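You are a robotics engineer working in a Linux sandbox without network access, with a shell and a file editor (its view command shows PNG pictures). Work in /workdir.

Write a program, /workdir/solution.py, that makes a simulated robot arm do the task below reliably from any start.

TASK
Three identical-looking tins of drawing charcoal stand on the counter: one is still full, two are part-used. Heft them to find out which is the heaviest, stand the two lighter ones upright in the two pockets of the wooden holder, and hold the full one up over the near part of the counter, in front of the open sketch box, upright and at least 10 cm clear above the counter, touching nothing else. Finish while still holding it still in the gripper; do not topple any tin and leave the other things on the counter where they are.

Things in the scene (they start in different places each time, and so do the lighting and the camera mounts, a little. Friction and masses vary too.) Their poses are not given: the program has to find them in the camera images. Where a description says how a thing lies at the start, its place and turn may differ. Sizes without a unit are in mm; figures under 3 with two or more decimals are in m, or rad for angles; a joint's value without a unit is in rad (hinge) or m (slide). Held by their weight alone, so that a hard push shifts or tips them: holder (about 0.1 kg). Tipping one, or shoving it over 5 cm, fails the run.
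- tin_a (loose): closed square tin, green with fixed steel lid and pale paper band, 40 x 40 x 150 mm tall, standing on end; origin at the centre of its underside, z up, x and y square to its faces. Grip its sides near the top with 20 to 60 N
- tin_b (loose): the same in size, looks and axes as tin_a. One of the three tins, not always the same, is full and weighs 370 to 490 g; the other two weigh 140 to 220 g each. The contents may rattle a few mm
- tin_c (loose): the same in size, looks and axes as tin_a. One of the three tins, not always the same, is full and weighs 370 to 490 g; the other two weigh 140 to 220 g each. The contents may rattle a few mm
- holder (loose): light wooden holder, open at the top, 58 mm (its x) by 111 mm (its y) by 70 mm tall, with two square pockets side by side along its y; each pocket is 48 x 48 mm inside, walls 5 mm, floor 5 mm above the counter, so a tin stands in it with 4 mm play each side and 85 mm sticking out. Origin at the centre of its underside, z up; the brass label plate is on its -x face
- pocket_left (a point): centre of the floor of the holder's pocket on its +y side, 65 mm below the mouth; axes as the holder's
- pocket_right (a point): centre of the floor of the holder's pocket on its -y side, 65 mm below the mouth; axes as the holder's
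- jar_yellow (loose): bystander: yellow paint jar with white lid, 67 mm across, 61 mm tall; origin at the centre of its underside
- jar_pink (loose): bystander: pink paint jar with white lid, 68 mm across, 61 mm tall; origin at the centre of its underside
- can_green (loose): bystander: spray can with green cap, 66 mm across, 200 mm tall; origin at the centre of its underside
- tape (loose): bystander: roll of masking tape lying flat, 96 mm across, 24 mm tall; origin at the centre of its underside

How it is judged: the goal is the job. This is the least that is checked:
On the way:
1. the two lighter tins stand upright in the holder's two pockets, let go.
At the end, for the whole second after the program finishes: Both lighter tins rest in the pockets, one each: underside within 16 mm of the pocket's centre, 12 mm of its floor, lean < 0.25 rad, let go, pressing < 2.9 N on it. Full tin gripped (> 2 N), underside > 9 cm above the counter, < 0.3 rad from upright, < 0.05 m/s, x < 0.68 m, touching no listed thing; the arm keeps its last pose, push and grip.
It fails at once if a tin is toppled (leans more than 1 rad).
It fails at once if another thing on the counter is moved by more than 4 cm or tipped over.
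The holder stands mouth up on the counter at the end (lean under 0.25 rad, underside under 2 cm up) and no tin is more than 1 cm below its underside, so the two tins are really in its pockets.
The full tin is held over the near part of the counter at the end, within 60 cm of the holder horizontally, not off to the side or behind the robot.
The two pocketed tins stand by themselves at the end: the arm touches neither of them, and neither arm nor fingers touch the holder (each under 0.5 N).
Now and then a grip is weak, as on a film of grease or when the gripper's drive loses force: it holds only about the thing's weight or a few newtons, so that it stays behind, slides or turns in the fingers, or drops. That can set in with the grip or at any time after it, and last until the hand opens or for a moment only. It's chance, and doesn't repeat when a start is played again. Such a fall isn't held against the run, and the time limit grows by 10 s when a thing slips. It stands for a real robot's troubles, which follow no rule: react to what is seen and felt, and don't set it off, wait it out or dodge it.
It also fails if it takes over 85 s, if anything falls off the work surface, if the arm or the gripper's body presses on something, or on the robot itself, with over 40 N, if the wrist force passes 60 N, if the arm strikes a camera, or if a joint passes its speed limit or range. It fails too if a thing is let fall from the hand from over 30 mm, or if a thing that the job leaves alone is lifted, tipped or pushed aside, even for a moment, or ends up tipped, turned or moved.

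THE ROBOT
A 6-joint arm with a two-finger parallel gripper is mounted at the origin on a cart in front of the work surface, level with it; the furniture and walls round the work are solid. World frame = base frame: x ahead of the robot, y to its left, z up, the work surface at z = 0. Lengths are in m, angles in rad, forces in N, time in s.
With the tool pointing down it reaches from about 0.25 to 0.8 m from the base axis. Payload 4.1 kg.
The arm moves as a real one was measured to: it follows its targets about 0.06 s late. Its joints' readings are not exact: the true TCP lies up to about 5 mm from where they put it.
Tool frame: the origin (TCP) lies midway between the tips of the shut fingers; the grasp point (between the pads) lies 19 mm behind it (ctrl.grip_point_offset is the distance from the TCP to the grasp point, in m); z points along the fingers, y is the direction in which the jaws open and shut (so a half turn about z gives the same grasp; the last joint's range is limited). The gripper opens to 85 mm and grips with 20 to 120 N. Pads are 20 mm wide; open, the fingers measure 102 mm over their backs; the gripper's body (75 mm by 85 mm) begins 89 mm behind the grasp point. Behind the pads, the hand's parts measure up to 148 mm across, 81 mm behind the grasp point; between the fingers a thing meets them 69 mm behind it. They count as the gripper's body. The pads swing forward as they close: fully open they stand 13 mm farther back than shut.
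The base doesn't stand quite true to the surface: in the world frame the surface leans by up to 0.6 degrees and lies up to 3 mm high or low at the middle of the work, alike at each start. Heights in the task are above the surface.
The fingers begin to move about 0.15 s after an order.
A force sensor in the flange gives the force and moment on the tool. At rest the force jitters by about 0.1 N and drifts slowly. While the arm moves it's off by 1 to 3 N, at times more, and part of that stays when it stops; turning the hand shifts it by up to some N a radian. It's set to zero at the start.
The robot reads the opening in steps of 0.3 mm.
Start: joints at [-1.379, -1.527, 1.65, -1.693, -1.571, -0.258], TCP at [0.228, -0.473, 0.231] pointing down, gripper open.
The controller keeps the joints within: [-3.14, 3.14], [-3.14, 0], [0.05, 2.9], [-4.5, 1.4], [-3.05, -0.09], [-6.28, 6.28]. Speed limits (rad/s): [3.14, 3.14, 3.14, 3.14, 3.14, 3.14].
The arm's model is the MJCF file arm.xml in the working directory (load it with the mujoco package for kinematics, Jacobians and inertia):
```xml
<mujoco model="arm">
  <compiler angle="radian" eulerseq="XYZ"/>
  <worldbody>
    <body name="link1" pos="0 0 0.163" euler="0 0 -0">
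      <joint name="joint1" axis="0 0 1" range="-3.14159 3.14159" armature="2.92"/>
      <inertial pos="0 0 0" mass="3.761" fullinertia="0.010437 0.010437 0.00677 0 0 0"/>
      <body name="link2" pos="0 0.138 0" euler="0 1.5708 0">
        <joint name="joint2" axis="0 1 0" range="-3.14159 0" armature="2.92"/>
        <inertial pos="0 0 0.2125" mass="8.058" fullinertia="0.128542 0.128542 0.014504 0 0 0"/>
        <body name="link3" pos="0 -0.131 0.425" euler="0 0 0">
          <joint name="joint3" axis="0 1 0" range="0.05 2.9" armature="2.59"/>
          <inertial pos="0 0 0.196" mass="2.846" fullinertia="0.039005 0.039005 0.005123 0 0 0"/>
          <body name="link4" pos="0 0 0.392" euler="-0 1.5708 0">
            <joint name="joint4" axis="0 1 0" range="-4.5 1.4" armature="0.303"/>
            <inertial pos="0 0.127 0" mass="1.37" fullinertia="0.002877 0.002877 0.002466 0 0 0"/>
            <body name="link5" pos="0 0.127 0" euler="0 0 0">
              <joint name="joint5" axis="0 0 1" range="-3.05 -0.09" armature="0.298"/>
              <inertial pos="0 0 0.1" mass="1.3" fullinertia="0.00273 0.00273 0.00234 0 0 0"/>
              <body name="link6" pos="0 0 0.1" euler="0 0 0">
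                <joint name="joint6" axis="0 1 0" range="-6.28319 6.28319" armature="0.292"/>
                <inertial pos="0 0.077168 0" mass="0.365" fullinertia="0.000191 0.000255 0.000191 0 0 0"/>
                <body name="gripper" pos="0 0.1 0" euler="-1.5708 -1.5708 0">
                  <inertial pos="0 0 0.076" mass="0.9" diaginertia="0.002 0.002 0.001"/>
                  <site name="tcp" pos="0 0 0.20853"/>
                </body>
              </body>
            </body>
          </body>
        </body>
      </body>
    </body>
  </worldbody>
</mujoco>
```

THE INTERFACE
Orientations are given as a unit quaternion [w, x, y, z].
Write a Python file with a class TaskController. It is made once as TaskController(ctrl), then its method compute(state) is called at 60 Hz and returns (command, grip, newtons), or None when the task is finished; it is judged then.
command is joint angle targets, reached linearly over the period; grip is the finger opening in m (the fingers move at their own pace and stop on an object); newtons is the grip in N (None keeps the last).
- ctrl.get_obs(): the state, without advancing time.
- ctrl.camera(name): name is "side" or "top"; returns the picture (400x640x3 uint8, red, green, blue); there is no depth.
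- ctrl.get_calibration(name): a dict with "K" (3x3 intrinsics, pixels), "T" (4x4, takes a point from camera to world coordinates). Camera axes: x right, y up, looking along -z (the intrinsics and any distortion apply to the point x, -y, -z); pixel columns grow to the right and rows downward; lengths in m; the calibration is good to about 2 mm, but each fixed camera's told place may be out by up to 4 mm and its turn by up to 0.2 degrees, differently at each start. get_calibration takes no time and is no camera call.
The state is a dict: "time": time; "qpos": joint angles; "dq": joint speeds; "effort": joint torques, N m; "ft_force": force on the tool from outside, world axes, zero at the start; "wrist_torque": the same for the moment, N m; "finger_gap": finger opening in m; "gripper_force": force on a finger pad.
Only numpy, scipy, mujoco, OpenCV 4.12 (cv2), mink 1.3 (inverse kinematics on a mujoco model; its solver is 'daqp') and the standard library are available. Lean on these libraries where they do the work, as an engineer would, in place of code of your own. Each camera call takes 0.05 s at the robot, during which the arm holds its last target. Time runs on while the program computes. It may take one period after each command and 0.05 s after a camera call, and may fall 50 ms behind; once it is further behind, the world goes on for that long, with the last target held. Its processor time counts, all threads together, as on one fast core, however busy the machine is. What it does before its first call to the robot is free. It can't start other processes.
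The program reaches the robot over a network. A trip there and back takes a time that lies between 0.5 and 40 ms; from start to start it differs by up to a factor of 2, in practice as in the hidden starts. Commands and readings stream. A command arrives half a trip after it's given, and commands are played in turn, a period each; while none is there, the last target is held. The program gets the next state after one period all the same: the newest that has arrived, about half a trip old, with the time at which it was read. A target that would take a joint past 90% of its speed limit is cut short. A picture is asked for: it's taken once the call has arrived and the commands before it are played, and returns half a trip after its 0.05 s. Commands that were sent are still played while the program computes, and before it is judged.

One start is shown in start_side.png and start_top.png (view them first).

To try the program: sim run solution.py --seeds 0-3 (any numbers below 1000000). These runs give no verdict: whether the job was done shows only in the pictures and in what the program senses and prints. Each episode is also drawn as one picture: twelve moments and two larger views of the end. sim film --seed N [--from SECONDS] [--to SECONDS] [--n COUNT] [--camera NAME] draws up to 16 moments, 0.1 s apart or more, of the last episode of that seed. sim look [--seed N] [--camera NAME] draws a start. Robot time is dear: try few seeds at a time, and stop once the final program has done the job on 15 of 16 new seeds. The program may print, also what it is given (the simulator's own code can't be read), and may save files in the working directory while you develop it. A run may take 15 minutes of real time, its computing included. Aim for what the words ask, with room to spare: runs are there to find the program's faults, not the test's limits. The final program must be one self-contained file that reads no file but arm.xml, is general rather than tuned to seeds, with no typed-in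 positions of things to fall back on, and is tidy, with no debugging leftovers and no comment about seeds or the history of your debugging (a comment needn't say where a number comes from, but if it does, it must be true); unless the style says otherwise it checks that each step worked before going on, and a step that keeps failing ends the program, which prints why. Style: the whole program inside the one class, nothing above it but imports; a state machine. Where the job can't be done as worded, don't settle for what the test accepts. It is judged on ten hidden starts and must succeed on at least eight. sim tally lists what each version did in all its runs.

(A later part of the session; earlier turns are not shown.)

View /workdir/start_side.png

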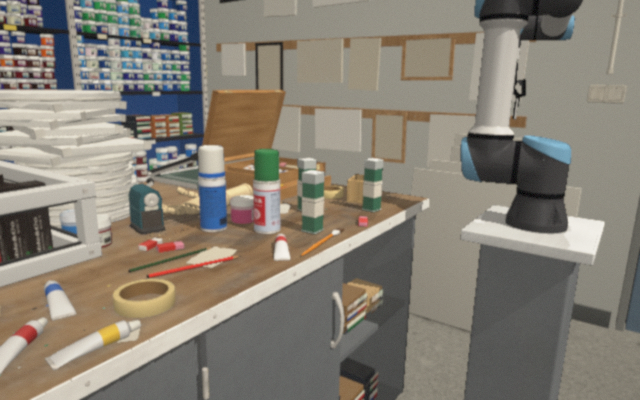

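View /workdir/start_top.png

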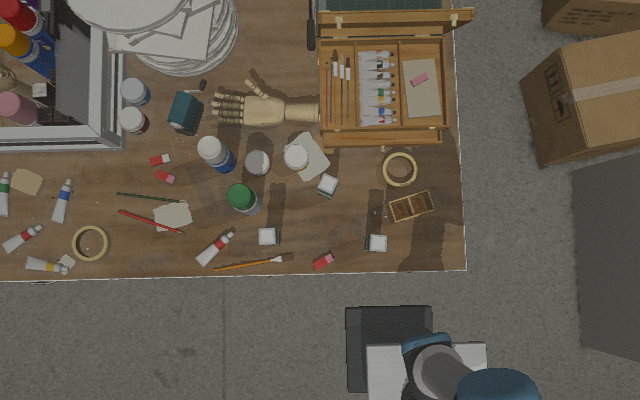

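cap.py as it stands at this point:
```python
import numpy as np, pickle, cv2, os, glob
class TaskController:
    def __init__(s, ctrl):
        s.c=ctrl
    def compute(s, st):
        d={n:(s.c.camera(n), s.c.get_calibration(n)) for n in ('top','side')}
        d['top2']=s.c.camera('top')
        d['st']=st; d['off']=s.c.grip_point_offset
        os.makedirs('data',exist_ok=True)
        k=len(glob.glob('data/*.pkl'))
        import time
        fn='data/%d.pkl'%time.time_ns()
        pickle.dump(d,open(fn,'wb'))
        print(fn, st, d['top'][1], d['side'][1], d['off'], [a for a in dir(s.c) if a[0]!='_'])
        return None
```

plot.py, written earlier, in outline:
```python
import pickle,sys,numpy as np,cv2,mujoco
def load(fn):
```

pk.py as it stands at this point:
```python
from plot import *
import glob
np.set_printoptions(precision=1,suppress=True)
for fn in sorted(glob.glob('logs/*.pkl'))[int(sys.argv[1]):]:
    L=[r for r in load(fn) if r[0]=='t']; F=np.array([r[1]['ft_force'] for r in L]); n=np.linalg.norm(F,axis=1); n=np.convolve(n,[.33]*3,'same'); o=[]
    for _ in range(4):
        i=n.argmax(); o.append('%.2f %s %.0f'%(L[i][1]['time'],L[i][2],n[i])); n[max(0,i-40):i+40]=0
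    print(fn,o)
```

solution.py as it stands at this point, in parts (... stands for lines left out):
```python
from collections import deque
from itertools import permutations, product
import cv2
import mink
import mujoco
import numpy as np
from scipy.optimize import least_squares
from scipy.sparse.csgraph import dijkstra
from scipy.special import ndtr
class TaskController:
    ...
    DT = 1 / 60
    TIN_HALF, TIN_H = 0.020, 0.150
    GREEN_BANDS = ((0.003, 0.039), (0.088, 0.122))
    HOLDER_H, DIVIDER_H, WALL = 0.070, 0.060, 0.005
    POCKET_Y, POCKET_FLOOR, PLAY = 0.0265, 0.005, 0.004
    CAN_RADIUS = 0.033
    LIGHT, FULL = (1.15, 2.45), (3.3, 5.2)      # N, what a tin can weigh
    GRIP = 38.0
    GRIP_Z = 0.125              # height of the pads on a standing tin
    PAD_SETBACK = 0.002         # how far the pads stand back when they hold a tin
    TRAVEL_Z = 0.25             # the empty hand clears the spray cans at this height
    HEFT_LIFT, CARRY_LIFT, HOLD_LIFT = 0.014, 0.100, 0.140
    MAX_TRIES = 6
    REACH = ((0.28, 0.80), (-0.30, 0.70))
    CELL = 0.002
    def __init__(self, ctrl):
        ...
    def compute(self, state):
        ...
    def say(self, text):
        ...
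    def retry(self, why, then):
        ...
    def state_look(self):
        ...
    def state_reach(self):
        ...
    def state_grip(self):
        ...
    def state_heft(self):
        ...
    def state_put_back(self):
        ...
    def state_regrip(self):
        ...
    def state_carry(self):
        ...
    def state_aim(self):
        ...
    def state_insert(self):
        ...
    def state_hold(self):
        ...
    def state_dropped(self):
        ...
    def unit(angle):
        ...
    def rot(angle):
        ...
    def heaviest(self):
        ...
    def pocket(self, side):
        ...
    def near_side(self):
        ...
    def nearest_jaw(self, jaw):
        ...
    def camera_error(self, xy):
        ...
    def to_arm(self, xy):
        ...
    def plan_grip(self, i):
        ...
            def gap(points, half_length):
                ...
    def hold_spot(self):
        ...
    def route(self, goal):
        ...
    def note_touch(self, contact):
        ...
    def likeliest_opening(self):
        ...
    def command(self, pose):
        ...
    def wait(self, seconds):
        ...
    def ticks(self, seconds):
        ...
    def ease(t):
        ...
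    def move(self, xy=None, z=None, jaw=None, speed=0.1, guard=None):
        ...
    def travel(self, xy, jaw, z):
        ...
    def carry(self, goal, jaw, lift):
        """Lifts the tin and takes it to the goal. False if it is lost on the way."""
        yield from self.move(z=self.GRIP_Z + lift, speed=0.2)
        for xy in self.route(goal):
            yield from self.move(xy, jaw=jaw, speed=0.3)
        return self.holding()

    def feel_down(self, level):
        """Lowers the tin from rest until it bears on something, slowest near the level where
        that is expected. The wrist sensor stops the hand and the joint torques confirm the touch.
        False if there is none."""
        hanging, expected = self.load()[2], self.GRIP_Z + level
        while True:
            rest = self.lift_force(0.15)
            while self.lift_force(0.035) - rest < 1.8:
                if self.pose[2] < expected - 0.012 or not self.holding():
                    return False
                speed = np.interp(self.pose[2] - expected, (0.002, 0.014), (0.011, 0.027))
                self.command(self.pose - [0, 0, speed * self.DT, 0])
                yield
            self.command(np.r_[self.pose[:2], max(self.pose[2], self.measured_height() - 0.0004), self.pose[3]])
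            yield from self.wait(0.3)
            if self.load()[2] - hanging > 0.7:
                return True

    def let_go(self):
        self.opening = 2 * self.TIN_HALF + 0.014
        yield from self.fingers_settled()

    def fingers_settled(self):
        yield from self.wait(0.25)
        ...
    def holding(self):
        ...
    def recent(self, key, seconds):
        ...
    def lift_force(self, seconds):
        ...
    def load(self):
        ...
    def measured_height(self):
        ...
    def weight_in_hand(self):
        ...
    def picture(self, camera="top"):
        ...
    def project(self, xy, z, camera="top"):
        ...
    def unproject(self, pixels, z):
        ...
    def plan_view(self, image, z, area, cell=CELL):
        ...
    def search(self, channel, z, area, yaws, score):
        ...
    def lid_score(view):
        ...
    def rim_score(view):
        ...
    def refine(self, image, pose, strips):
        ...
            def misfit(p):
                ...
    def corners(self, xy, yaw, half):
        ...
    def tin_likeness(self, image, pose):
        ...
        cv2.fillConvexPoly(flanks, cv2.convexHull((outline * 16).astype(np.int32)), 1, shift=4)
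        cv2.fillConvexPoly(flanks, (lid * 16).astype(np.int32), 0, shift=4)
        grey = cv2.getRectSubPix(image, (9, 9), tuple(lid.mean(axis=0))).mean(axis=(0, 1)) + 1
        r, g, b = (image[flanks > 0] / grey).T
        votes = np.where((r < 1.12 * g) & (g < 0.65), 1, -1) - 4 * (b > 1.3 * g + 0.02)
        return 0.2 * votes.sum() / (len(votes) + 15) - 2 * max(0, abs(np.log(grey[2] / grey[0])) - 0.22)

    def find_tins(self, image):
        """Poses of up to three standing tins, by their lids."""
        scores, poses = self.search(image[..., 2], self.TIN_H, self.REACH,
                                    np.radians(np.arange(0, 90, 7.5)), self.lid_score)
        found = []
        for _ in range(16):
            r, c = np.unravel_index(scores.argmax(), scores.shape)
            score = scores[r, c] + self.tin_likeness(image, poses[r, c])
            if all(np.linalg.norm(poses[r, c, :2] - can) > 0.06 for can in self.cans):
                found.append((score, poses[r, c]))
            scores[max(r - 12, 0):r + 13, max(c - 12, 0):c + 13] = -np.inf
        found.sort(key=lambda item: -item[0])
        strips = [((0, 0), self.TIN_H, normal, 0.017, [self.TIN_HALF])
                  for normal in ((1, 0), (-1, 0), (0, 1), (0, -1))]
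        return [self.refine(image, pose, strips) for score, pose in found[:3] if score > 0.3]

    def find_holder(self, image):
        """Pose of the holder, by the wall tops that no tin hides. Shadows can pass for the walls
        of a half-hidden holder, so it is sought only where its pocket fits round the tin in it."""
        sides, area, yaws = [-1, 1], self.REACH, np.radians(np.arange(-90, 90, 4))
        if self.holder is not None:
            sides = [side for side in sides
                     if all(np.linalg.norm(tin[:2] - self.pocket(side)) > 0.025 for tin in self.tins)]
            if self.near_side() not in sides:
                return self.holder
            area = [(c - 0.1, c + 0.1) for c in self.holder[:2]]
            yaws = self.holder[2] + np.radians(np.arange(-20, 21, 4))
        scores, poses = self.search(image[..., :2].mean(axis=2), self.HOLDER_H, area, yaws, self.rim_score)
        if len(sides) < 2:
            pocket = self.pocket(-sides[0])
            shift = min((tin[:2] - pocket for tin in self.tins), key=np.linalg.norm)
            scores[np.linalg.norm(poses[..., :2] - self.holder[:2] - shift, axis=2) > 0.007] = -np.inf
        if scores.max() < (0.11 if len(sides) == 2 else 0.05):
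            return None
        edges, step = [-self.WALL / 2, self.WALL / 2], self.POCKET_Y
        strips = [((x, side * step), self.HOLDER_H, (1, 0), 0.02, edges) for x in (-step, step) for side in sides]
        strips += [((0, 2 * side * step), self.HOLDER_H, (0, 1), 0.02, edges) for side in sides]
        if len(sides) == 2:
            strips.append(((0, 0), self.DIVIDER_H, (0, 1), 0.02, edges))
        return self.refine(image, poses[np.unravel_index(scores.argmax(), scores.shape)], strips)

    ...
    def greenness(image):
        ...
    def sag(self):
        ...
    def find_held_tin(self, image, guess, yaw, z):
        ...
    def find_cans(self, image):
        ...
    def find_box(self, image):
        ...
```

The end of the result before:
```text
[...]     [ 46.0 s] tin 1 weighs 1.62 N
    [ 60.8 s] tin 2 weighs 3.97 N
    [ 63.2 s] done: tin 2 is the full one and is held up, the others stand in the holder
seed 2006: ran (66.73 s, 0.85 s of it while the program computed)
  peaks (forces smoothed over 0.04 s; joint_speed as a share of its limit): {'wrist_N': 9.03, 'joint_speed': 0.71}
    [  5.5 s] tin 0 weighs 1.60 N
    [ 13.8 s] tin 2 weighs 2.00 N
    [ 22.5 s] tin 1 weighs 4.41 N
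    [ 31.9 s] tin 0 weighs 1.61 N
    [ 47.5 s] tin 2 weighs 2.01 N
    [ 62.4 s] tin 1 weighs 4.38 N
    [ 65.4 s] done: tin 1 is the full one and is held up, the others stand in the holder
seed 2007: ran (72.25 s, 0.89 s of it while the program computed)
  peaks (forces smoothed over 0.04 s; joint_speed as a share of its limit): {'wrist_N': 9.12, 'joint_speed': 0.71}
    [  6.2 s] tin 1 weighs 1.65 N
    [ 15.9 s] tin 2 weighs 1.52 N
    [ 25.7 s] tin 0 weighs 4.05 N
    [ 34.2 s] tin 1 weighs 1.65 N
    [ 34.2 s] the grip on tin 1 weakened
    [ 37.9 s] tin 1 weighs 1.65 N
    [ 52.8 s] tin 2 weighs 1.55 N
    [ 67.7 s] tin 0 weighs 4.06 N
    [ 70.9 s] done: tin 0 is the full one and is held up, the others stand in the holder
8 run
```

```bash
cd /workdir; sim film --seed 2004 --from 62 --to 77 --n 16 --camera side; cp pics/$(ls -t pics | head -1) pics/f.png; sim run cap.py --seeds 2002 >/dev/null; cat > lid.py <<'E'
import pickle,glob,numpy as np,cv2
from solution import TaskController
class C:
    grip_point_offset=0.0188
    def __init__(s,d): s.d=d
    def get_calibration(s,n): return s.d[n][1]
    def get_obs(s): return s.d['st']
d=pickle.load(open(sorted(glob.glob('data/*.pkl'))[-1],'rb')); t=TaskController(C(d))
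for im in (d['top'][0],d['top2']):
    im=im.astype(np.float32); t.cans=t.find_cans(im)
    sc,po=t.search(im[...,2],.15,t.REACH,np.radians(np.arange(0,90,7.5)),t.lid_score)
    for _ in range(8):
        r,c=np.unravel_index(sc.argmax(),sc.shape); print(po[r,c].round(2),'%.2f %.2f'%(sc[r,c],t.tin_likeness(im,po[r,c]))); sc[max(r-12,0):r+13,max(c-12,0):c+13]=-9
    print(np.round(t.cans,2).tolist())
cv2.imwrite('pics/z.png',cv2.resize(d['top'][0][110:290,170:480,::-1],None,fx=6,fy=6,interpolation=0))
E
python lid.py
```

View /workdir/pics/z.png

View /workdir/pics/f.png

```text
picture: /workdir/pics/part_2_2004.png
[0.44 0.37 1.31] 0.57 0.04
[0.44 0.21 0.13] 0.56 0.00
[0.5  0.66 0.13] 0.32 -0.19
[0.73 0.15 0.13] 0.31 -0.19
[0.67 0.56 1.05] 0.29 -0.07
[ 0.75 -0.01  0.  ] 0.29 -0.20
[0.54 0.54 1.44] 0.29 -0.18
[0.65 0.37 1.44] 0.29 -0.11
[[0.51, 0.43], [0.94, 1.01], [0.96, 1.04], [0.82, 0.73], [0.63, 0.52], [0.56, 0.94]]
[0.44 0.37 1.31] 0.57 0.03
[0.44 0.21 0.13] 0.56 0.00
[0.5  0.66 0.39] 0.32 -0.19
[0.73 0.15 0.13] 0.31 -0.19
[ 0.75 -0.01  0.  ] 0.29 -0.21
[0.67 0.56 1.05] 0.29 -0.07
[0.54 0.54 1.44] 0.29 -0.17
[0.65 0.37 1.44] 0.29 -0.11
[[0.51, 0.43], [0.94, 1.01], [0.96, 1.04], [0.82, 0.73], [0.63, 0.52], [0.56, 0.94]]
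```

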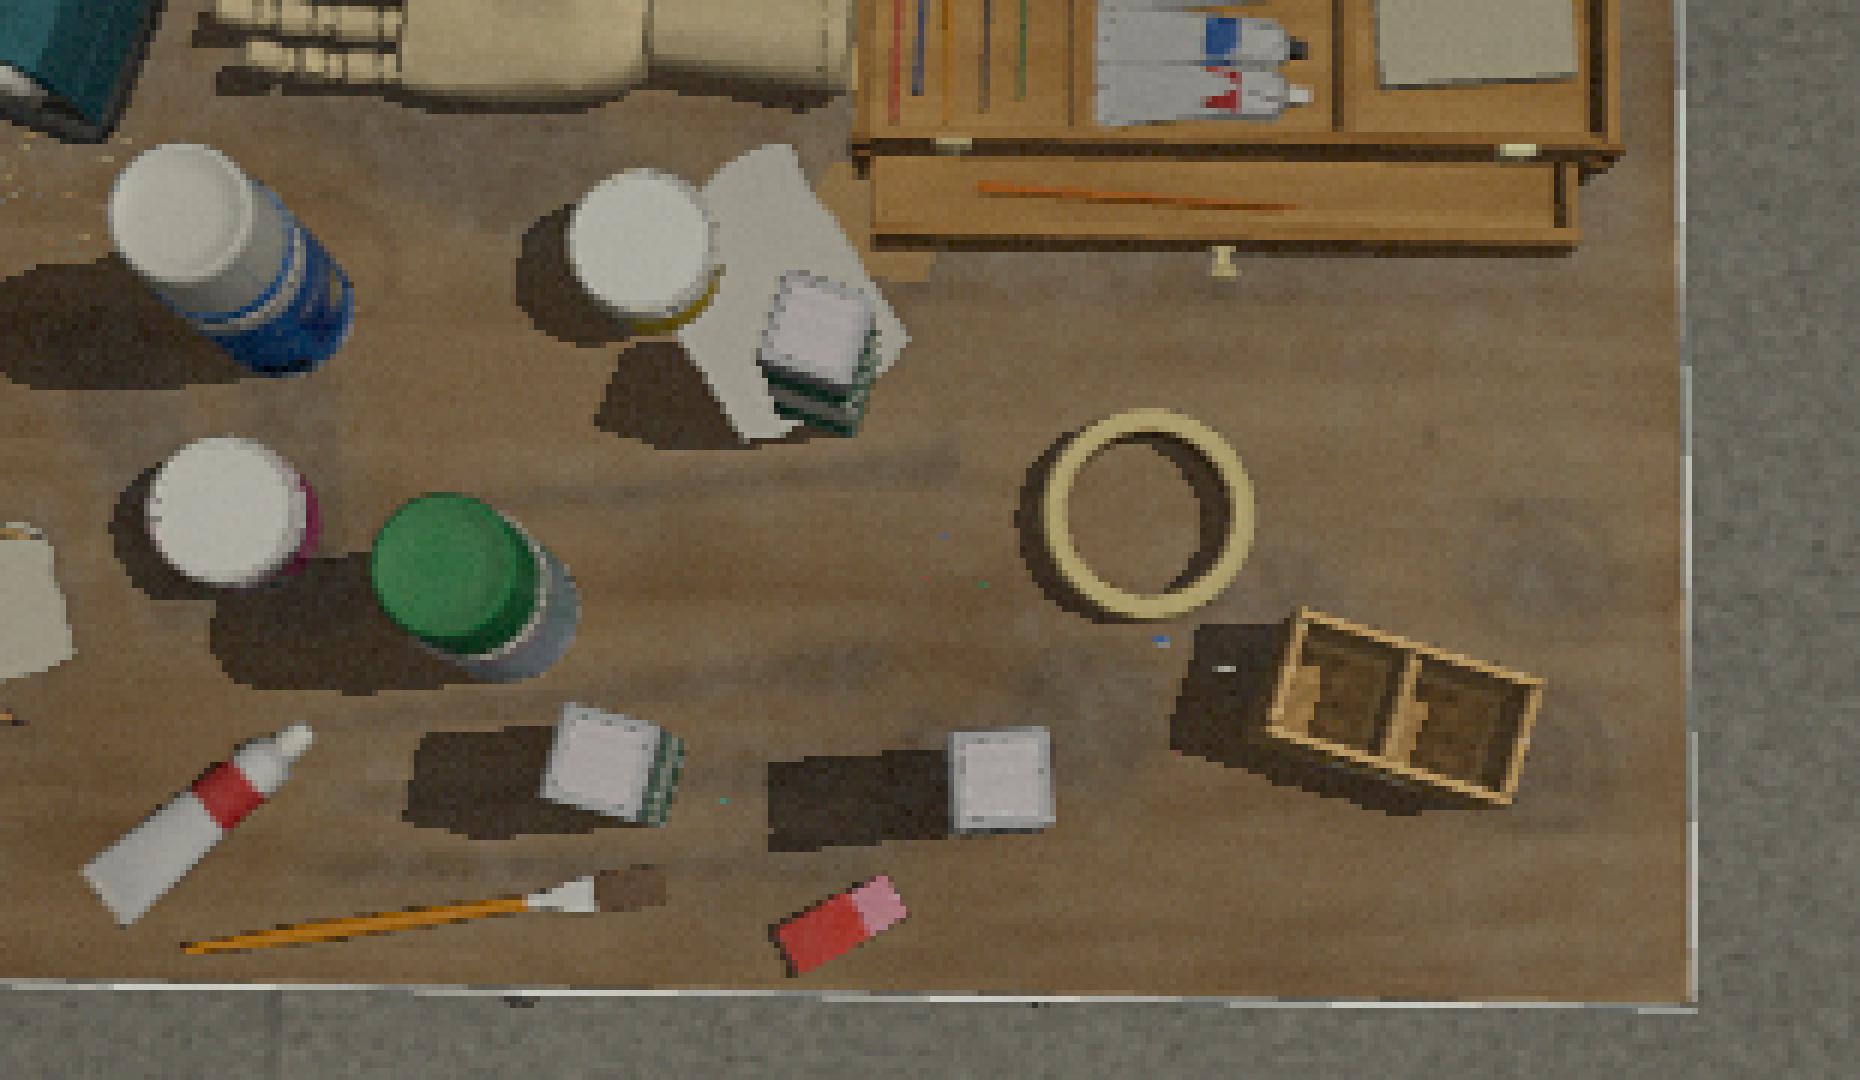

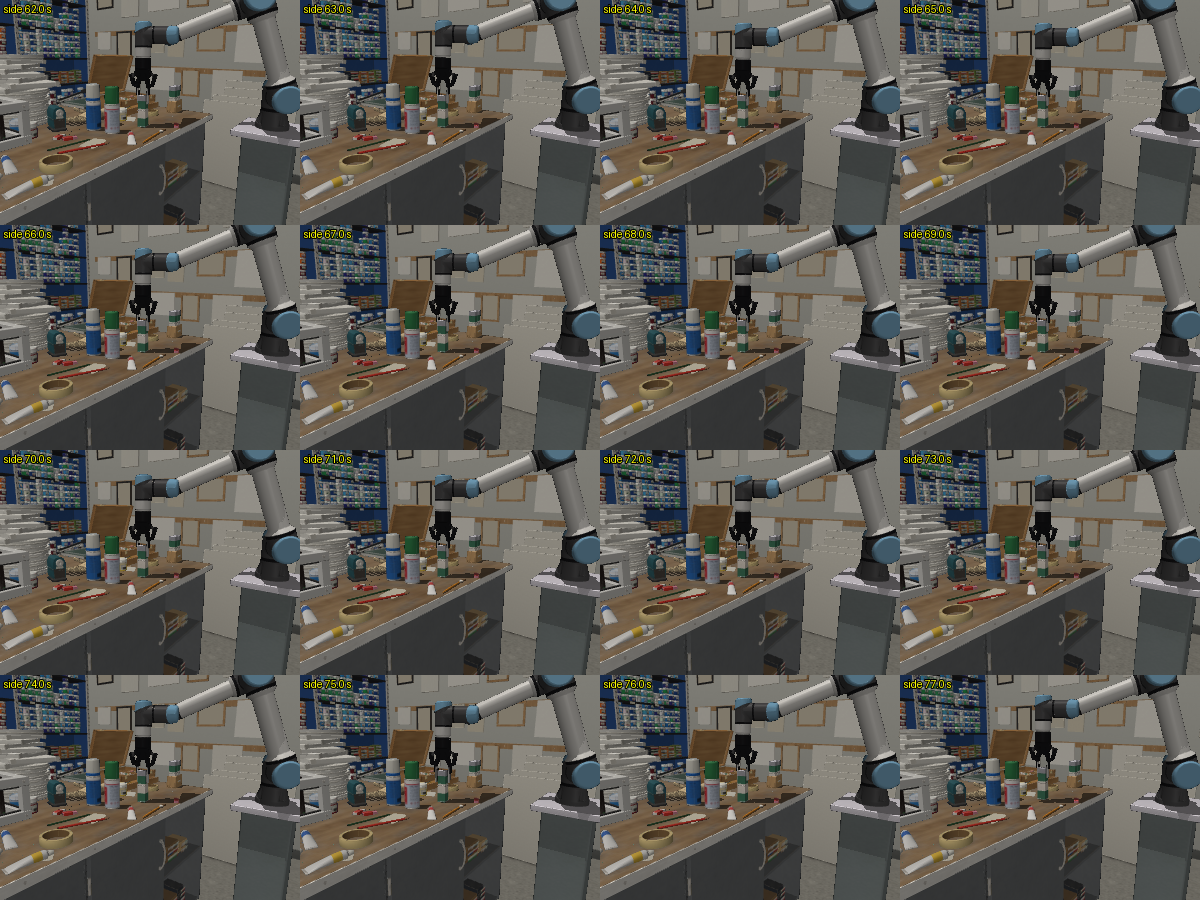

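```bash
cd /workdir; python - <<'E'
s=open('solution.py').read()
def rep(a,b):
    global s
    assert s.count(a)==1,a
    s=s.replace(a,b)
def between(a,b,new):
    global s
    i=s.index(a); j=s.index(b,i); s=s[:i]+new+s[j:]
between('    def feel_down(','    def let_go','''    def feel_down(self, level):
        """Lowers the tin from rest until it bears on something, slowest near the level where
        that is expected. The wrist sensor stops the hand, and the joint torques confirm that the
        tin's weight is off it. False if that never happens."""
        expected = self.GRIP_Z + level
        while self.weight_in_hand() > 0.6:
            rest = self.lift_force(0.15)
            while self.lift_force(0.035) - rest < 1.8:
                if self.pose[2] < expected - 0.012 or not self.holding():
                    return False
                speed = np.interp(self.pose[2] - expected, (0.002, 0.014), (0.011, 0.027))
                self.command(self.pose - [0, 0, speed * self.DT, 0])
                yield
            self.command(np.r_[self.pose[:2], max(self.pose[2], self.measured_height() - 0.0005), self.pose[3]])
            yield from self.wait(0.3)
        return True

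''')
between('    def find_tins(','    def find_holder','''    def flank_green(self, image, centres):
        """From 0 to 1: how plainly both green bands show on the camera's side of tins standing at these centres."""
        toward = self.cameras["top"]["T"][:2, 3] - centres
        faces = centres + 0.022 * toward / (np.linalg.norm(toward, axis=-1, keepdims=True) + 1e-9)
        green = cv2.blur(self.greenness(image), (3, 3))
        bands = [cv2.remap(green, self.project(faces, np.mean(band)).astype(np.float32), None, cv2.INTER_LINEAR)
                 for band in self.GREEN_BANDS]
        return (np.minimum(*bands) / 0.15).clip(0, 1)

    def find_tins(self, image):
        """Poses of up to three standing tins, by their lids and, where a lid is seen against
        something pale, mostly by their flanks."""
        scores, poses = self.search(image[..., 2], self.TIN_H, self.REACH,
                                    np.radians(np.arange(0, 90, 7.5)), self.lid_score)
        scores += 0.15 * self.flank_green(image, poses[..., :2])
        for can in self.cans:
            scores[np.linalg.norm(poses[..., :2] - can, axis=2) < 0.065] = -np.inf
        candidates = []
        for _ in range(40):
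            r, c = np.unravel_index(scores.argmax(), scores.shape)
            candidates.append((scores[r, c] + self.tin_likeness(image, poses[r, c]), poses[r, c]))
            scores[max(r - 5, 0):r + 6, max(c - 5, 0):c + 6] = -np.inf
        found = []
        for score, pose in sorted(candidates, key=lambda item: -item[0]):
            if score > 0.3 and all(np.linalg.norm(pose[:2] - other[:2]) > 2 * self.TIN_HALF for other in found):
                found.append(pose)
        strips = [((0, 0), self.TIN_H, normal, 0.017, [self.TIN_HALF])
                  for normal in ((1, 0), (-1, 0), (0, 1), (0, -1))]
        return [self.refine(image, pose, strips) for pose in found[:3]]

''')
open('solution.py','w').write(s)
E
cat > lid.py <<'E'
from plot import *
import glob
src=open('solution.py').read().replace("if score > 0.3 and","if score > -1 and").replace("found.append(pose)","found.append(pose); SC.append(score)")
SC=[]; exec(src)
I=[]
for f in sorted(glob.glob('data/*.pkl')):
    D=pickle.load(open(f,'rb')); cal={n:D[n][1] for n in('top','side')}; I+=[(D['top'][0],cal,D['st'],None),(D['top2'],cal,D['st'],None)]
n0=len(I)
for fn in sorted(glob.glob('logs/*.pkl'))[3:]:
    A=load(fn)
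    for r in A:
        if r[0]=='im' and r[2]=='top': im=r[3]
        if r[0]=='look': I.append((im,A[0][1],A[1][1],r[2]))
o=[]
for k,(im,cal,st,ref) in enumerate(I):
    class C:
        grip_point_offset=0.0188
        def get_calibration(s,n): return cal[n]
        def get_obs(s): return st
    t=TaskController(C()); im=im.astype(np.float32); t.cans=t.find_cans(im); SC.clear(); T=t.find_tins(im)
    dev=0 if ref is None else max(min(np.linalg.norm(a[:2]-b[:2]) for b in T) for a in ref)
    SC+=[0]; o.append((SC[2],SC[3],dev))
    if SC[2]<.5 or SC[3]>.3 or dev>.001 or k in(n0-1,n0-2): print(k,np.round(SC[:4],2),'%.4f'%dev,(T[2]*[1e3,1e3,57.3]).round(1))
    if k==n0-1:
        u=t.project(T[2][:2],.15).astype(int); z=cv2.resize(im[u[1]-20:u[1]+20,u[0]-20:u[0]+20],None,fx=15,fy=15,interpolation=0)
        cv2.polylines(z,[((t.project(t.corners(T[2][:2],T[2][2],.02),.15)-u+20.5)*15).astype(np.int32)],True,(255,0,0)); cv2.imwrite('pics/z.png',z[...,::-1].astype(np.uint8))
print(len(o),np.min(o,0),np.max(o,0))
E
python lid.py
```

View /workdir/pics/z.png

```text
0 [0.86 0.85 0.83 0.33] 0.0000 [466.   60.4  77.5]
1 [0.86 0.85 0.84 0.33] 0.0000 [466.   60.5  77.6]
30 [0.72 0.69 0.66 0.35] 0.0000 [483.9 162.    0.5]
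31 [0.73 0.69 0.67 0.35] 0.0000 [483.9 162.    0.5]
40 [0.69 0.65 0.51 0.3 ] 0.0000 [604.2 263.4  16.6]
41 [0.69 0.65 0.53 0.3 ] 0.0000 [604.2 263.4  16.6]
48 [0.76 0.57 0.45 0.17] 0.0000 [623.2 285.4  72.5]
49 [0.77 0.57 0.46 0.17] 0.0000 [623.1 285.4  72.4]
50 [0.86 0.84 0.83 0.33] 0.0000 [466.   60.4  77.6]
51 [0.85 0.84 0.84 0.33] 0.0000 [466.   60.5  77.5]
52 [0.86 0.86 0.84 0.34] 0.0000 [604.1 116.9  85.2]
53 [0.86 0.85 0.54 0.34] 0.0000 [581.2 -21.5  20.4]
54 [0.85 0.6  0.46 0.35] 0.0000 [581.3 -21.6  20.3]
59 [0.66 0.61 0.44 0.19] 0.0000 [468.9  12.1   4.3]
65 [0.77 0.59 0.49 0.2 ] 0.0002 [571.3 -62.   71.6]
74 [0.76 0.6  0.46 0.19] 0.0000 [569.7 -67.6  77.1]
75 [0.58 0.56 0.46 0.18] 0.0000 [569.7 -67.6  77.2]
85 [0.81 0.58 0.49 0.16] 0.0000 [511.7 -32.5  12.8]
101 [0.75 0.58 0.48 0.12] 0.0001 [593.3 -60.9  73.4]
102 [0.74 0.56 0.48 0.12] 0.0001 [593.3 -61.   73.2]
136 [0.86 0.64 0.45 0.16] 0.0000 [567.8 -57.5  16.4]
142 [0.88 0.65 0.45 0.16] 0.0000 [567.6 -57.6  16.2]
143 [0.77 0.65 0.45 0.16] 0.0000 [567.7 -57.6  16.2]
144 [0.77 0.65 0.46 0.15] 0.0000 [567.7 -57.6  16.2]
145 [0.77 0.65 0.45 0.16] 0.0000 [567.7 -57.6  16.2]
146 [0.77 0.65 0.44 0.15] 0.0000 [567.7 -57.6  16.2]
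147 [0.77 0.66 0.46 0.15] 0.0000 [567.6 -57.6  16.2]
205 [0.4434044  0.11733715 0.        ] [8.40910070e-01 3.53110738e-01 2.54360828e-04]
```

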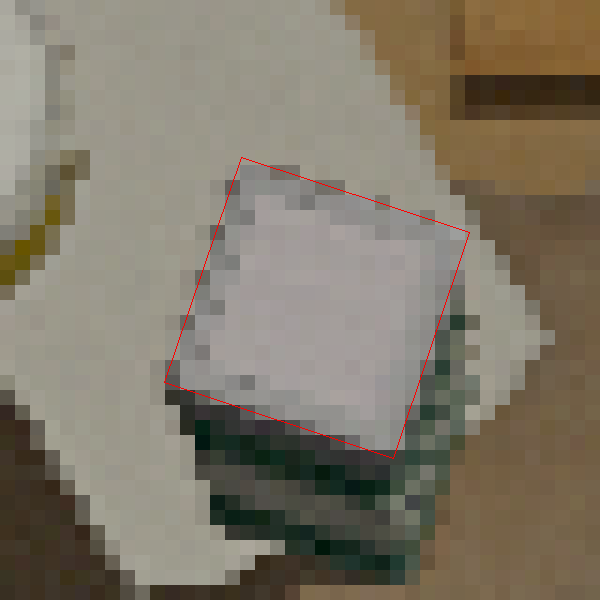

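```bash
cd /workdir; awk 'length>120' solution.py; sim run solution.py --seeds 3000-3007 > r1.txt; grep -v "printed\|drawn" r1.txt
```

```text
seed 3000: ran (58.95 s, 0.95 s of it while the program computed)
  peaks (forces smoothed over 0.04 s; joint_speed as a share of its limit): {'wrist_N': 8.38, 'joint_speed': 0.71}
    [  5.7 s] tin 1 weighs 4.51 N
    [ 15.4 s] tin 2 weighs 1.54 N
    [ 24.1 s] tin 0 weighs 1.83 N
    [ 40.5 s] tin 2 weighs 1.55 N
    [ 55.2 s] tin 1 weighs 4.52 N
    [ 57.6 s] done: tin 1 is the full one and is held up, the others stand in the holder
seed 3001: ran (56.91 s, 1.07 s of it while the program computed)
  peaks (forces smoothed over 0.04 s; joint_speed as a share of its limit): {'wrist_N': 12.09, 'joint_speed': 0.7}
    [  6.1 s] tin 1 weighs 1.63 N
    [ 14.5 s] tin 0 weighs 4.56 N
    [ 23.2 s] tin 2 weighs 1.91 N
    [ 39.0 s] tin 1 weighs 1.64 N
    [ 53.1 s] tin 0 weighs 4.57 N
    [ 55.6 s] done: tin 0 is the full one and is held up, the others stand in the holder
seed 3002: ran (60.48 s, 0.99 s of it while the program computed)
  peaks (forces smoothed over 0.04 s; joint_speed as a share of its limit): {'wrist_N': 10.64, 'joint_speed': 0.71}
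    [  7.0 s] tin 2 weighs 1.97 N
    [ 16.4 s] tin 1 weighs 4.16 N
    [ 25.3 s] tin 0 weighs 1.70 N
    [ 41.4 s] tin 2 weighs 1.95 N
    [ 56.1 s] tin 1 weighs 4.17 N
    [ 59.2 s] done: tin 1 is the full one and is held up, the others stand in the holder
seed 3003: ran (66.21 s, 1.2 s of it while the program computed)
  peaks (forces smoothed over 0.04 s; joint_speed as a share of its limit): {'wrist_N': 11.4, 'joint_speed': 0.7}
    [  5.8 s] tin 1 weighs 1.72 N
    [ 14.2 s] tin 0 weighs 1.95 N
    [ 22.7 s] tin 2 weighs 4.56 N
    [ 33.2 s] tin 0 weighs 1.94 N
    [ 47.3 s] tin 1 weighs 1.74 N
    [ 62.1 s] tin 2 weighs 4.56 N
    [ 64.9 s] done: tin 2 is the full one and is held up, the others stand in the holder
seed 3004: ran (60.18 s, 0.96 s of it while the program computed)
  peaks (forces smoothed over 0.04 s; joint_speed as a share of its limit): {'wrist_N': 11.5, 'joint_speed': 0.71}
    [  6.2 s] tin 1 weighs 1.85 N
    [ 14.9 s] tin 2 weighs 4.47 N
    [ 24.7 s] tin 0 weighs 1.87 N
    [ 40.9 s] tin 1 weighs 1.83 N
    [ 55.9 s] tin 2 weighs 4.49 N
    [ 58.9 s] done: tin 2 is the full one and is held up, the others stand in the holder
seed 3005: ran (58.98 s, 0.93 s of it while the program computed)
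  peaks (forces smoothed over 0.04 s; joint_speed as a share of its limit): {'wrist_N': 9.84, 'joint_speed': 0.7}
    [  5.7 s] tin 1 weighs 1.52 N
    [ 15.7 s] tin 0 weighs 4.26 N
    [ 24.4 s] tin 2 weighs 1.49 N
    [ 39.8 s] tin 1 weighs 1.50 N
    [ 54.4 s] tin 0 weighs 4.26 N
    [ 57.7 s] done: tin 0 is the full one and is held up, the others stand in the holder
seed 3006: ran (59.11 s, 0.94 s of it while the program computed)
  peaks (forces smoothed over 0.04 s; joint_speed as a share of its limit): {'wrist_N': 11.73, 'joint_speed': 0.71}
    [  6.5 s] tin 2 weighs 1.52 N
    [ 15.7 s] tin 1 weighs 4.13 N
    [ 24.7 s] tin 0 weighs 1.87 N
    [ 40.8 s] tin 2 weighs 1.51 N
    [ 54.9 s] tin 1 weighs 4.12 N
    [ 57.8 s] done: tin 1 is the full one and is held up, the others stand in the holder
seed 3007: ran (57.4 s, 0.99 s of it while the program computed)
  peaks (forces smoothed over 0.04 s; joint_speed as a share of its limit): {'wrist_N': 9.18, 'joint_speed': 0.71}
    [  5.7 s] tin 1 weighs 1.61 N
    [ 14.0 s] tin 0 weighs 4.44 N
    [ 22.4 s] tin 2 weighs 2.04 N
    [ 37.5 s] tin 1 weighs 1.58 N
    [ 53.6 s] tin 0 weighs 4.44 N
    [ 56.1 s] done: tin 0 is the full one and is held up, the others stand in the holder
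8 run
```

```bash
cd /workdir; sim run solution.py --seeds 3008-3015 > r2.txt; grep -v "printed\|drawn\|weighs" r2.txt; sim tally | tail -3
python - <<'E'
import cv2,glob,numpy as np
T=[];S=[]
for k in range(3000,3016):
    im=cv2.imread(sorted(glob.glob(f'pics/film_*_{k}.png'))[-1]); 
    t=np.hstack([im[830:1010,130:480],im[790:970,820:1030]]); t=cv2.resize(t,None,fx=1.15,fy=1.15,interpolation=cv2.INTER_CUBIC); cv2.putText(t,str(k),(4,16),0,.5,(0,255,255)); T.append(t)
T+= [T[0]*0]*2
cv2.imwrite('pics/z.png',np.vstack([np.hstack(T[i:i+3]) for i in range(0,18,3)]))
E
```

View /workdir/pics/z.png

```text
seed 3008: ran (63.58 s, 1.07 s of it while the program computed)
  peaks (forces smoothed over 0.04 s; joint_speed as a share of its limit): {'wrist_N': 11.56, 'joint_speed': 0.71}
    [ 62.3 s] done: tin 2 is the full one and is held up, the others stand in the holder
seed 3009: ran (68.84 s, 1.05 s of it while the program computed)
  peaks (forces smoothed over 0.04 s; joint_speed as a share of its limit): {'wrist_N': 10.11, 'joint_speed': 0.7}
    [ 67.5 s] done: tin 2 is the full one and is held up, the others stand in the holder
seed 3010: ran (65.92 s, 1.07 s of it while the program computed)
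  peaks (forces smoothed over 0.04 s; joint_speed as a share of its limit): {'wrist_N': 10.71, 'joint_speed': 0.7}
    [ 64.6 s] done: tin 2 is the full one and is held up, the others stand in the holder
seed 3011: ran (70.93 s, 1.11 s of it while the program computed)
  peaks (forces smoothed over 0.04 s; joint_speed as a share of its limit): {'wrist_N': 11.78, 'joint_speed': 0.71}
    [ 69.6 s] done: tin 1 is the full one and is held up, the others stand in the holder
seed 3012: ran (68.16 s, 1.03 s of it while the program computed)
  peaks (forces smoothed over 0.04 s; joint_speed as a share of its limit): {'wrist_N': 10.37, 'joint_speed': 0.71}
    [ 66.8 s] done: tin 0 is the full one and is held up, the others stand in the holder
seed 3013: ran (59.18 s, 0.88 s of it while the program computed)
  peaks (forces smoothed over 0.04 s; joint_speed as a share of its limit): {'wrist_N': 11.55, 'joint_speed': 0.7}
    [ 57.9 s] done: tin 1 is the full one and is held up, the others stand in the holder
seed 3014: ran (58.95 s, 1.0 s of it while the program computed)
  peaks (forces smoothed over 0.04 s; joint_speed as a share of its limit): {'wrist_N': 8.02, 'joint_speed': 0.71}
    [ 57.6 s] done: tin 2 is the full one and is held up, the others stand in the holder
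seed 3015: ran (65.4 s, 0.9 s of it while the program computed)
  peaks (forces smoothed over 0.04 s; joint_speed as a share of its limit): {'wrist_N': 10.37, 'joint_speed': 0.7}
    [ 42.6 s] the grip on tin 0 weakened
    [ 64.1 s] done: tin 2 is the full one and is held up, the others stand in the holder
8 run
version 12, inj.py: 1 runs, on seeds 1005; peak wrist force 18 N, highest fall 0 mm, largest shift of a thing to be left alone 443 mm
version 13, solution.py: 8 runs, on seeds 2000-2007; peak wrist force 11 N, highest fall 1 mm, largest shift of a thing to be left alone 475 mm
version 14, solution.py as it stands: 16 runs, on seeds 3000-3015; peak wrist force 12 N, highest fall 1 mm, largest shift of a thing to be left alone 512 mm
```

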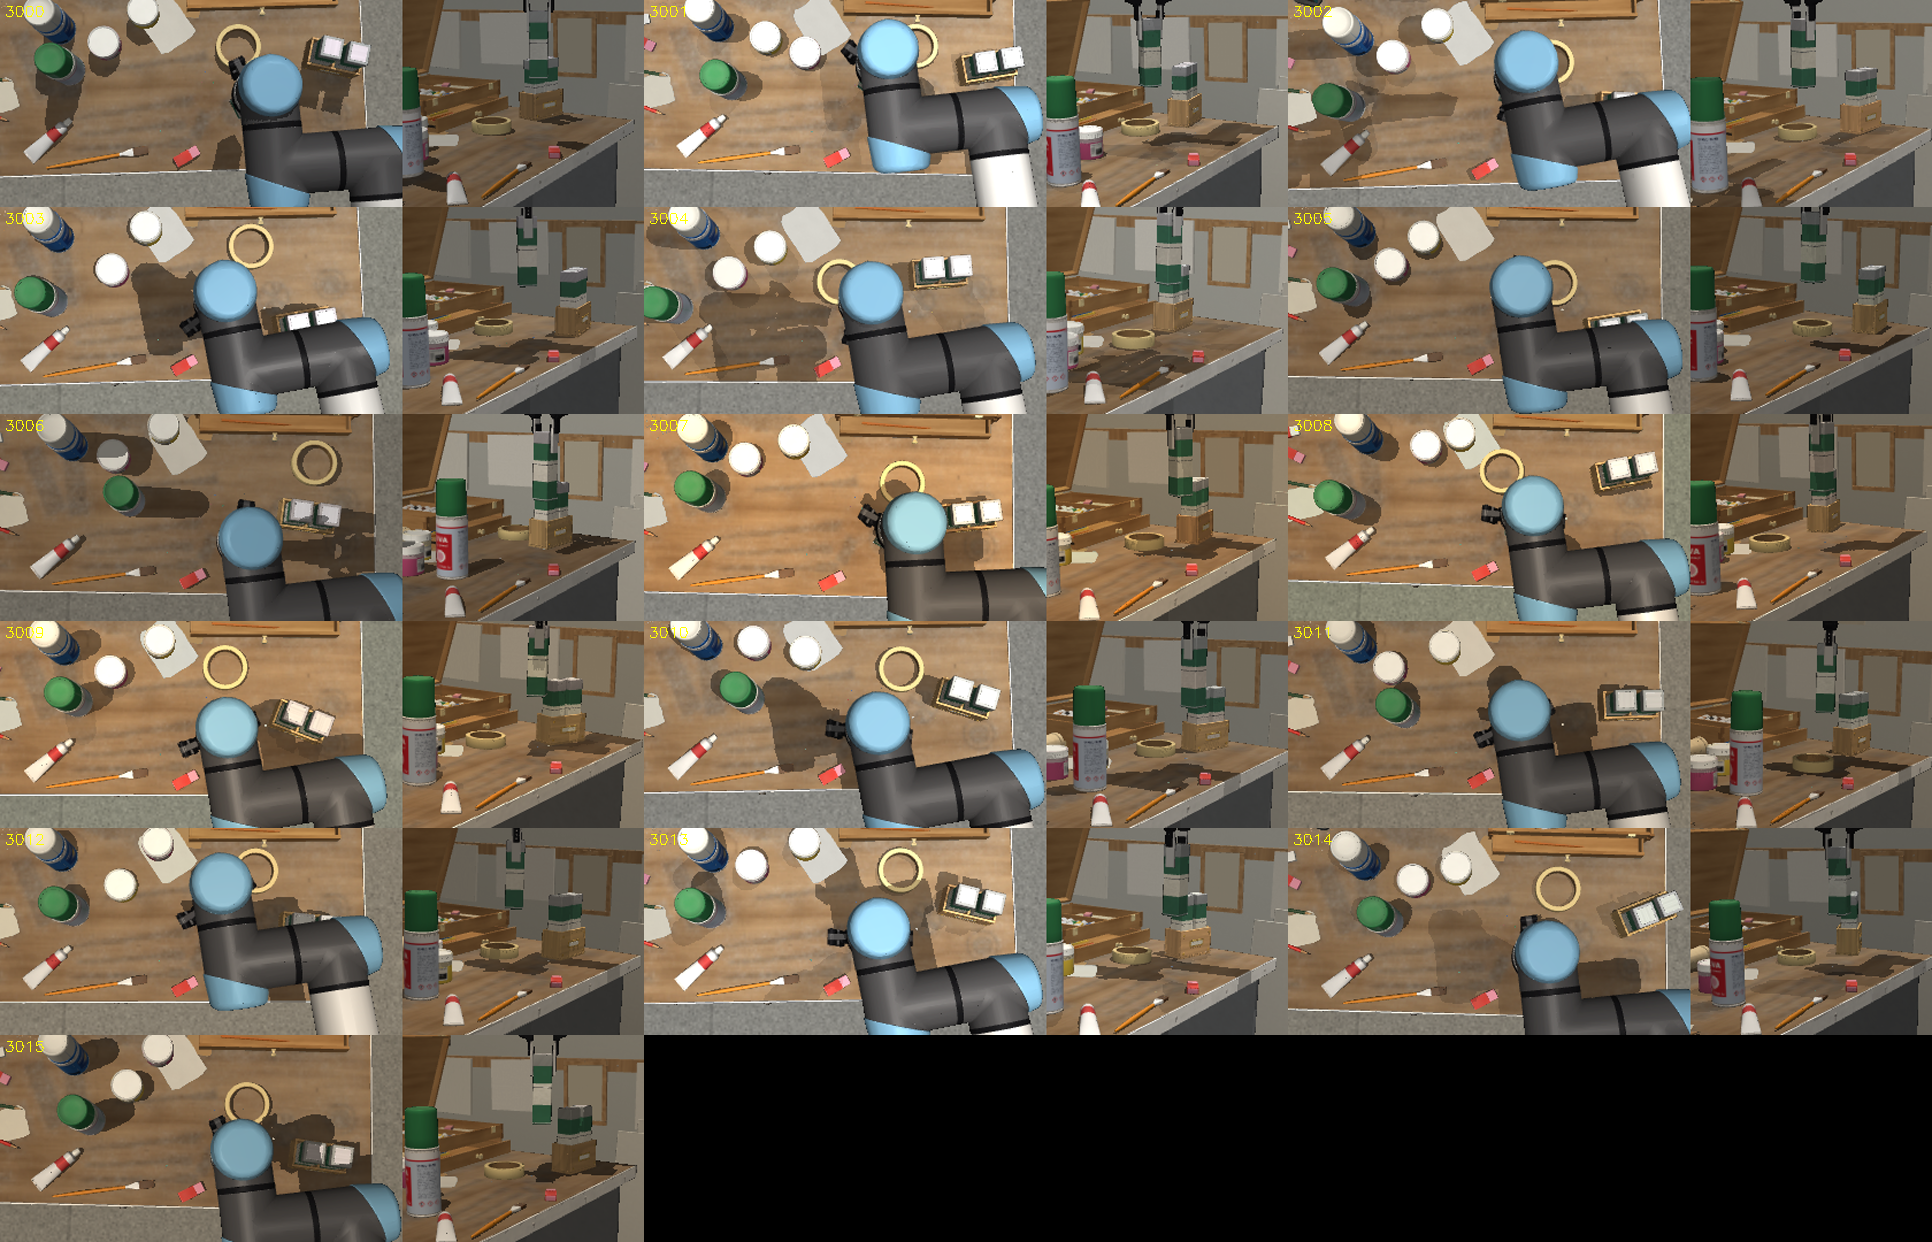

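```bash
cd /workdir; cat r1.txt r2.txt | grep -o "weighs [0-9.]*" | awk '{if($2>3){if($2<h||!h)h=$2}else if($2>l)l=$2}END{print "max light",l,"min full",h}'; sed -n 260,470p solution.py; grep -n -i "seed\|debug\|print(\|open(" solution.py; mkdir -p dev_files; mv $(ls *.py | grep -v solution.py) *.txt coarse.pk data logs dev_files/; rm -rf __pycache__; ls
```

```text
max light 2.06 min full 3.75
        if not self.holding():
            return "dropped"
        if sags[1] > 0.02 or sags[1] - sags[0] > 0.002 or abs(self.weight_in_hand() - self.weights[self.tin]) > 0.8:
            if not (yield from self.carry(home, self.pose[3], self.HOLD_LIFT)):
                return "dropped"
            yield from self.move(z=self.GRIP_Z + 0.05, speed=0.2)
            yield from self.wait(0.3)
            return self.retry("the full tin slides in the fingers", "regrip")
        self.say(f"done: tin {self.tin} is the full one and is held up, the others stand in the holder")
        return "done"

    def state_dropped(self):
        """The tin has left the hand: opens the fingers and goes to see where it is."""
        self.tins[self.tin] = np.r_[self.pose[:2], self.pose[3]]
        yield from self.let_go()
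        return self.retry(f"tin {self.tin} slipped out of the hand", "look")

    # ------------------------------------------------------------------ planning

    @staticmethod
    def unit(angle):
        return np.array([np.cos(angle), np.sin(angle)])

    @staticmethod
    def rot(angle):
        return np.array([[np.cos(angle), -np.sin(angle)], [np.sin(angle), np.cos(angle)]])

    def heaviest(self):
        return max(self.weights, key=self.weights.get)

    def pocket(self, side):
        return self.holder[:2] + self.rot(self.holder[2]) @ [0, side * self.POCKET_Y]

    def near_side(self):
        return min((-1, 1), key=lambda side: np.linalg.norm(self.pocket(side) - self.cameras["top"]["T"][:2, 3]))

    def nearest_jaw(self, jaw):
        """The nearest turn of the hand that gives this jaw line and keeps the last joint mid-range."""
        turn = (jaw - self.pose[3] + np.pi / 2) % np.pi - np.pi / 2
        last_joint = self.q[5] - turn
        return self.pose[3] + turn + (np.pi * np.sign(last_joint) if abs(last_joint) > 3.8 else 0)

    def camera_error(self, xy):
        """Mean and covariance of arm minus camera coordinates at xy.

        A tin that was put back stands midway between the jaws, so seeing it measures this
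        error along the jaws. The model is a shift with a little turn and scale."""
        rows = [np.r_[jaw, jaw @ (p - xy), jaw @ self.rot(np.pi / 2) @ (p - xy)] for jaw, p, _ in self.fixes]
        rows = np.reshape(rows, (-1, 4)) / 0.0007
        errors = np.array([error for _, _, error in self.fixes]) / 0.0007
        cov = np.linalg.inv(rows.T @ rows + np.diag(np.array([0.005, 0.005, 0.004, 0.004]) ** -2))
        return (cov @ rows.T @ errors)[:2], cov[:2, :2]

    def to_arm(self, xy):
        return xy + self.camera_error(xy)[0]

    def plan_grip(self, i):
        """(merit, jaw direction, opening) for the better pair of faces of tin i: the one with
        room for the hand and, if both have, the one along which the tin's place is less sure."""
        tin = self.tins[i]
        cov = self.camera_error(tin[:2])[1]
        outline = np.array([(x, y) for x in (-1, 0, 1) for y in (-1, 0, 1)]) * self.TIN_HALF
        options = []
        for jaw in (tin[2], tin[2] + np.pi / 2):
            doubt = np.sqrt(self.unit(jaw) @ cov @ self.unit(jaw))
            opening = 2 * (self.TIN_HALF + 0.006 + 1.6 * doubt)

            def gap(points, half_length):
                local = np.abs((np.atleast_2d(points) - tin[:2]) @ self.rot(jaw)) - [half_length, 0.02]
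                return (np.linalg.norm(local.clip(0), axis=1) + local.max(axis=1).clip(None, 0)).min()

            gaps = [gap(other[:2] + outline @ self.rot(other[2]).T, opening / 2 + 0.018)
                    for k, other in enumerate(self.tins) if k != i]
            gaps += [gap(can, 0.074) - self.CAN_RADIUS - 0.005 for can in self.cans]
            room = min(gaps) - 1.6 * doubt
            options.append((min(room, 0.012) + doubt + 0.01 * room, jaw, opening))
        return max(options)

    def hold_spot(self):
        """The nearest spot that is well in front of the sketch box and away from the holder."""
        (x, y0), (_, y1) = self.box
        spots = np.mgrid[x - 0.24:x - 0.15:0.01, y0 + 0.06:y1 - 0.05:0.01].reshape(2, -1).T
        crowding = (0.17 - np.linalg.norm(spots - self.holder[:2], axis=1)).clip(0)
        return spots[(np.linalg.norm(spots - self.pose[:2], axis=1) + 10 * crowding).argmin()]

    def route(self, goal):
        """Way points for the tin in hand: the shortest way round the other tins and the cans,
        with a charge for each stop and a heavy one for passing too close."""
        things = [(self.to_arm(tin[:2]), 0.070) for k, tin in enumerate(self.tins) if k != self.tin]
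        things += [(self.to_arm(can), 0.085) for can in self.cans]
        ring = self.unit(np.radians(np.arange(0, 360, 30))).T
        nodes = np.vstack([goal, self.pose[:2]] + [centre + 1.15 * keep * ring for centre, keep in things])
        legs = nodes[None] - nodes[:, None]
        length = np.linalg.norm(legs, axis=2) + 1e-9
        cost = length + 0.05
        for centre, keep in things:
            offset = (centre - nodes)[:, None]
            along = ((legs * offset).sum(axis=2) / length ** 2).clip(0, 1)
            nearest = np.linalg.norm(along[..., None] * legs - offset, axis=2)
            allowed = np.full(len(nodes), keep)
            allowed[:2] = np.minimum(keep, np.linalg.norm(nodes[:2] - centre, axis=1) - 0.001)
            cost += 100 * (np.minimum.outer(allowed, allowed) - nearest).clip(0)
        _, toward_goal = dijkstra(cost, indices=0, return_predecessors=True)
        path = [toward_goal[1]]
        while path[-1] != 0:
            path.append(toward_goal[path[-1]])
        return nodes[path]

    def note_touch(self, contact):
        """Records which walls can be under the tin, by the height and the place of the contact."""
        force, moment = contact[:3], contact[3:]
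        depth = self.pad_offset - self.GRIP_Z
        spot = np.array([depth * force[0] - moment[1], moment[0] + depth * force[1]]) / max(force[2], 0.5)
        divider, rim = [(0, -self.side)], [(1, 0), (-1, 0), (0, self.side)]
        if self.pose[2] - self.GRIP_Z < self.DIVIDER_H + 0.003:
            walls = divider
        else:
            walls = rim + divider if self.faltered else rim     # a tin that has slid touches early
        walls = np.array(walls) @ self.rot(self.holder[2]).T
        self.touches.append((self.pose[:2].copy(), walls, 0.05 + ndtr((walls @ spot - 0.009) / 0.004)))

    def likeliest_opening(self):
        """The hand position most likely to fit the pocket, given all the touches so far."""
        offsets = np.dstack(np.mgrid[-18:19, -18:19]) * 0.001
        centres = self.touches[0][0] + offsets
        belief = np.exp(-0.5 * (offsets ** 2).sum(axis=2) / 0.006 ** 2)
        for hand, walls, chances in self.touches:
            overlaps = (hand - centres) @ walls.T > self.PLAY
            belief *= 0.01 + (overlaps * chances).max(axis=2)
        belief = cv2.GaussianBlur(belief, (0, 0), 2.5)
        return centres[np.unravel_index(belief.argmax(), belief.shape)]

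    # ------------------------------------------------------------------ motion and touch

    def command(self, pose):
        self.pose = np.array(pose, float)
        c, s = self.unit(pose[3])
        rotation = mink.SO3.from_matrix(np.array([[-s, c, 0], [c, s, 0], [0, 0, -1.0]]))
        position = self.pose[:3] - [0, 0, self.pad_offset]
        self.ik_task.set_target(mink.SE3.from_rotation_and_translation(rotation, position))
        for _ in range(2):
            self.arm.integrate_inplace(mink.solve_ik(self.arm, [self.ik_task], 1.0, "daqp", damping=1e-8), 1.0)
        self.q = self.arm.q

    def wait(self, seconds):
        for _ in range(round(seconds / self.DT)):
            yield

    def ticks(self, seconds):
        steps = int(np.ceil(seconds / self.DT))
        return np.arange(1, steps + 1) * seconds / steps

    @staticmethod
    def ease(t):
        """Minimum-jerk step from 0 to 1; its peak slope is 1.875."""
        t = np.clip(t, 0, 1)
        return t ** 3 * (10 - 15 * t + 6 * t * t)

    def move(self, xy=None, z=None, jaw=None, speed=0.1, guard=None):
        """Straight move at a peak speed. False if cut short, by an upward force above the
        guard or by the tin leaving the hand."""
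        start, goal = self.pose.copy(), self.pose.copy()
        for part, value in ((slice(0, 2), xy), (2, z), (3, jaw)):
            if value is not None:
                goal[part] = value
        length, turn = np.linalg.norm(goal[:3] - start[:3]), abs(goal[3] - start[3])
        seconds = max(1.875 * length / speed, 1.875 * turn / 1.8, np.sqrt(5.8 * length / 1.0), 0.25)
        rest, loaded = self.lift_force(0.1), self.opening == 0
        for t in self.ticks(seconds):
            if (guard and self.lift_force(0.03) - rest > guard) or (loaded and not self.holding()):
                return False
            self.command(start + (goal - start) * self.ease(t / seconds))
            yield
        return True

    def travel(self, xy, jaw, z):
        """Moves the empty hand up, round the base above everything on the counter, and down to z."""
        start = np.array([np.hypot(*self.pose[:2]), np.arctan2(self.pose[1], self.pose[0]), self.pose[3]])
        change = np.array([np.hypot(*xy), np.arctan2(xy[1], xy[0]), jaw]) - start
        z0 = self.pose[2]
        rise, sink = (np.sqrt(5.8 * abs(self.TRAVEL_Z - end) / 2.0) for end in (z0, z))
        swing = 1.875 * max(abs(change[0]) / 0.6, abs(change[1]) / 2.1, abs(change[2] - change[1]) / 2.2)
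        swing = max(swing, 0.05)
        seconds = max(0.8 * rise + swing + 0.8 * sink, rise + sink)
        for t in self.ticks(seconds):
            radius, bearing, turn = start + change * self.ease((t - 0.8 * rise) / swing)
            height = (z0 + (self.TRAVEL_Z - z0) * self.ease(t / (rise + 1e-6))
                      + (z - self.TRAVEL_Z) * self.ease(1 - (seconds - t) / (sink + 1e-6)))
            self.command(np.r_[radius * self.unit(bearing), height, turn])
            yield

    def carry(self, goal, jaw, lift):
        """Lifts the tin and takes it to the goal. False if it is lost on the way."""
        yield from self.move(z=self.GRIP_Z + lift, speed=0.2)
        for xy in self.route(goal):
            yield from self.move(xy, jaw=jaw, speed=0.3)
        return self.holding()

    def feel_down(self, level):
        """Lowers the tin from rest until it bears on something, slowest near the level where
        that is expected. The wrist sensor stops the hand, and the joint torques confirm that the
        tin's weight is off it. False if that never happens."""
        expected = self.GRIP_Z + level
        while self.weight_in_hand() > 0.6:
            rest = self.lift_force(0.15)
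            while self.lift_force(0.035) - rest < 1.8:
                if self.pose[2] < expected - 0.012 or not self.holding():
                    return False
                speed = np.interp(self.pose[2] - expected, (0.002, 0.014), (0.011, 0.027))
                self.command(self.pose - [0, 0, speed * self.DT, 0])
                yield
97:        print(f"[{self.obs['time']:5.1f} s] {text}")
arm.xml
dev_files
pics
solution.py
start_side.png
start_top.png
```

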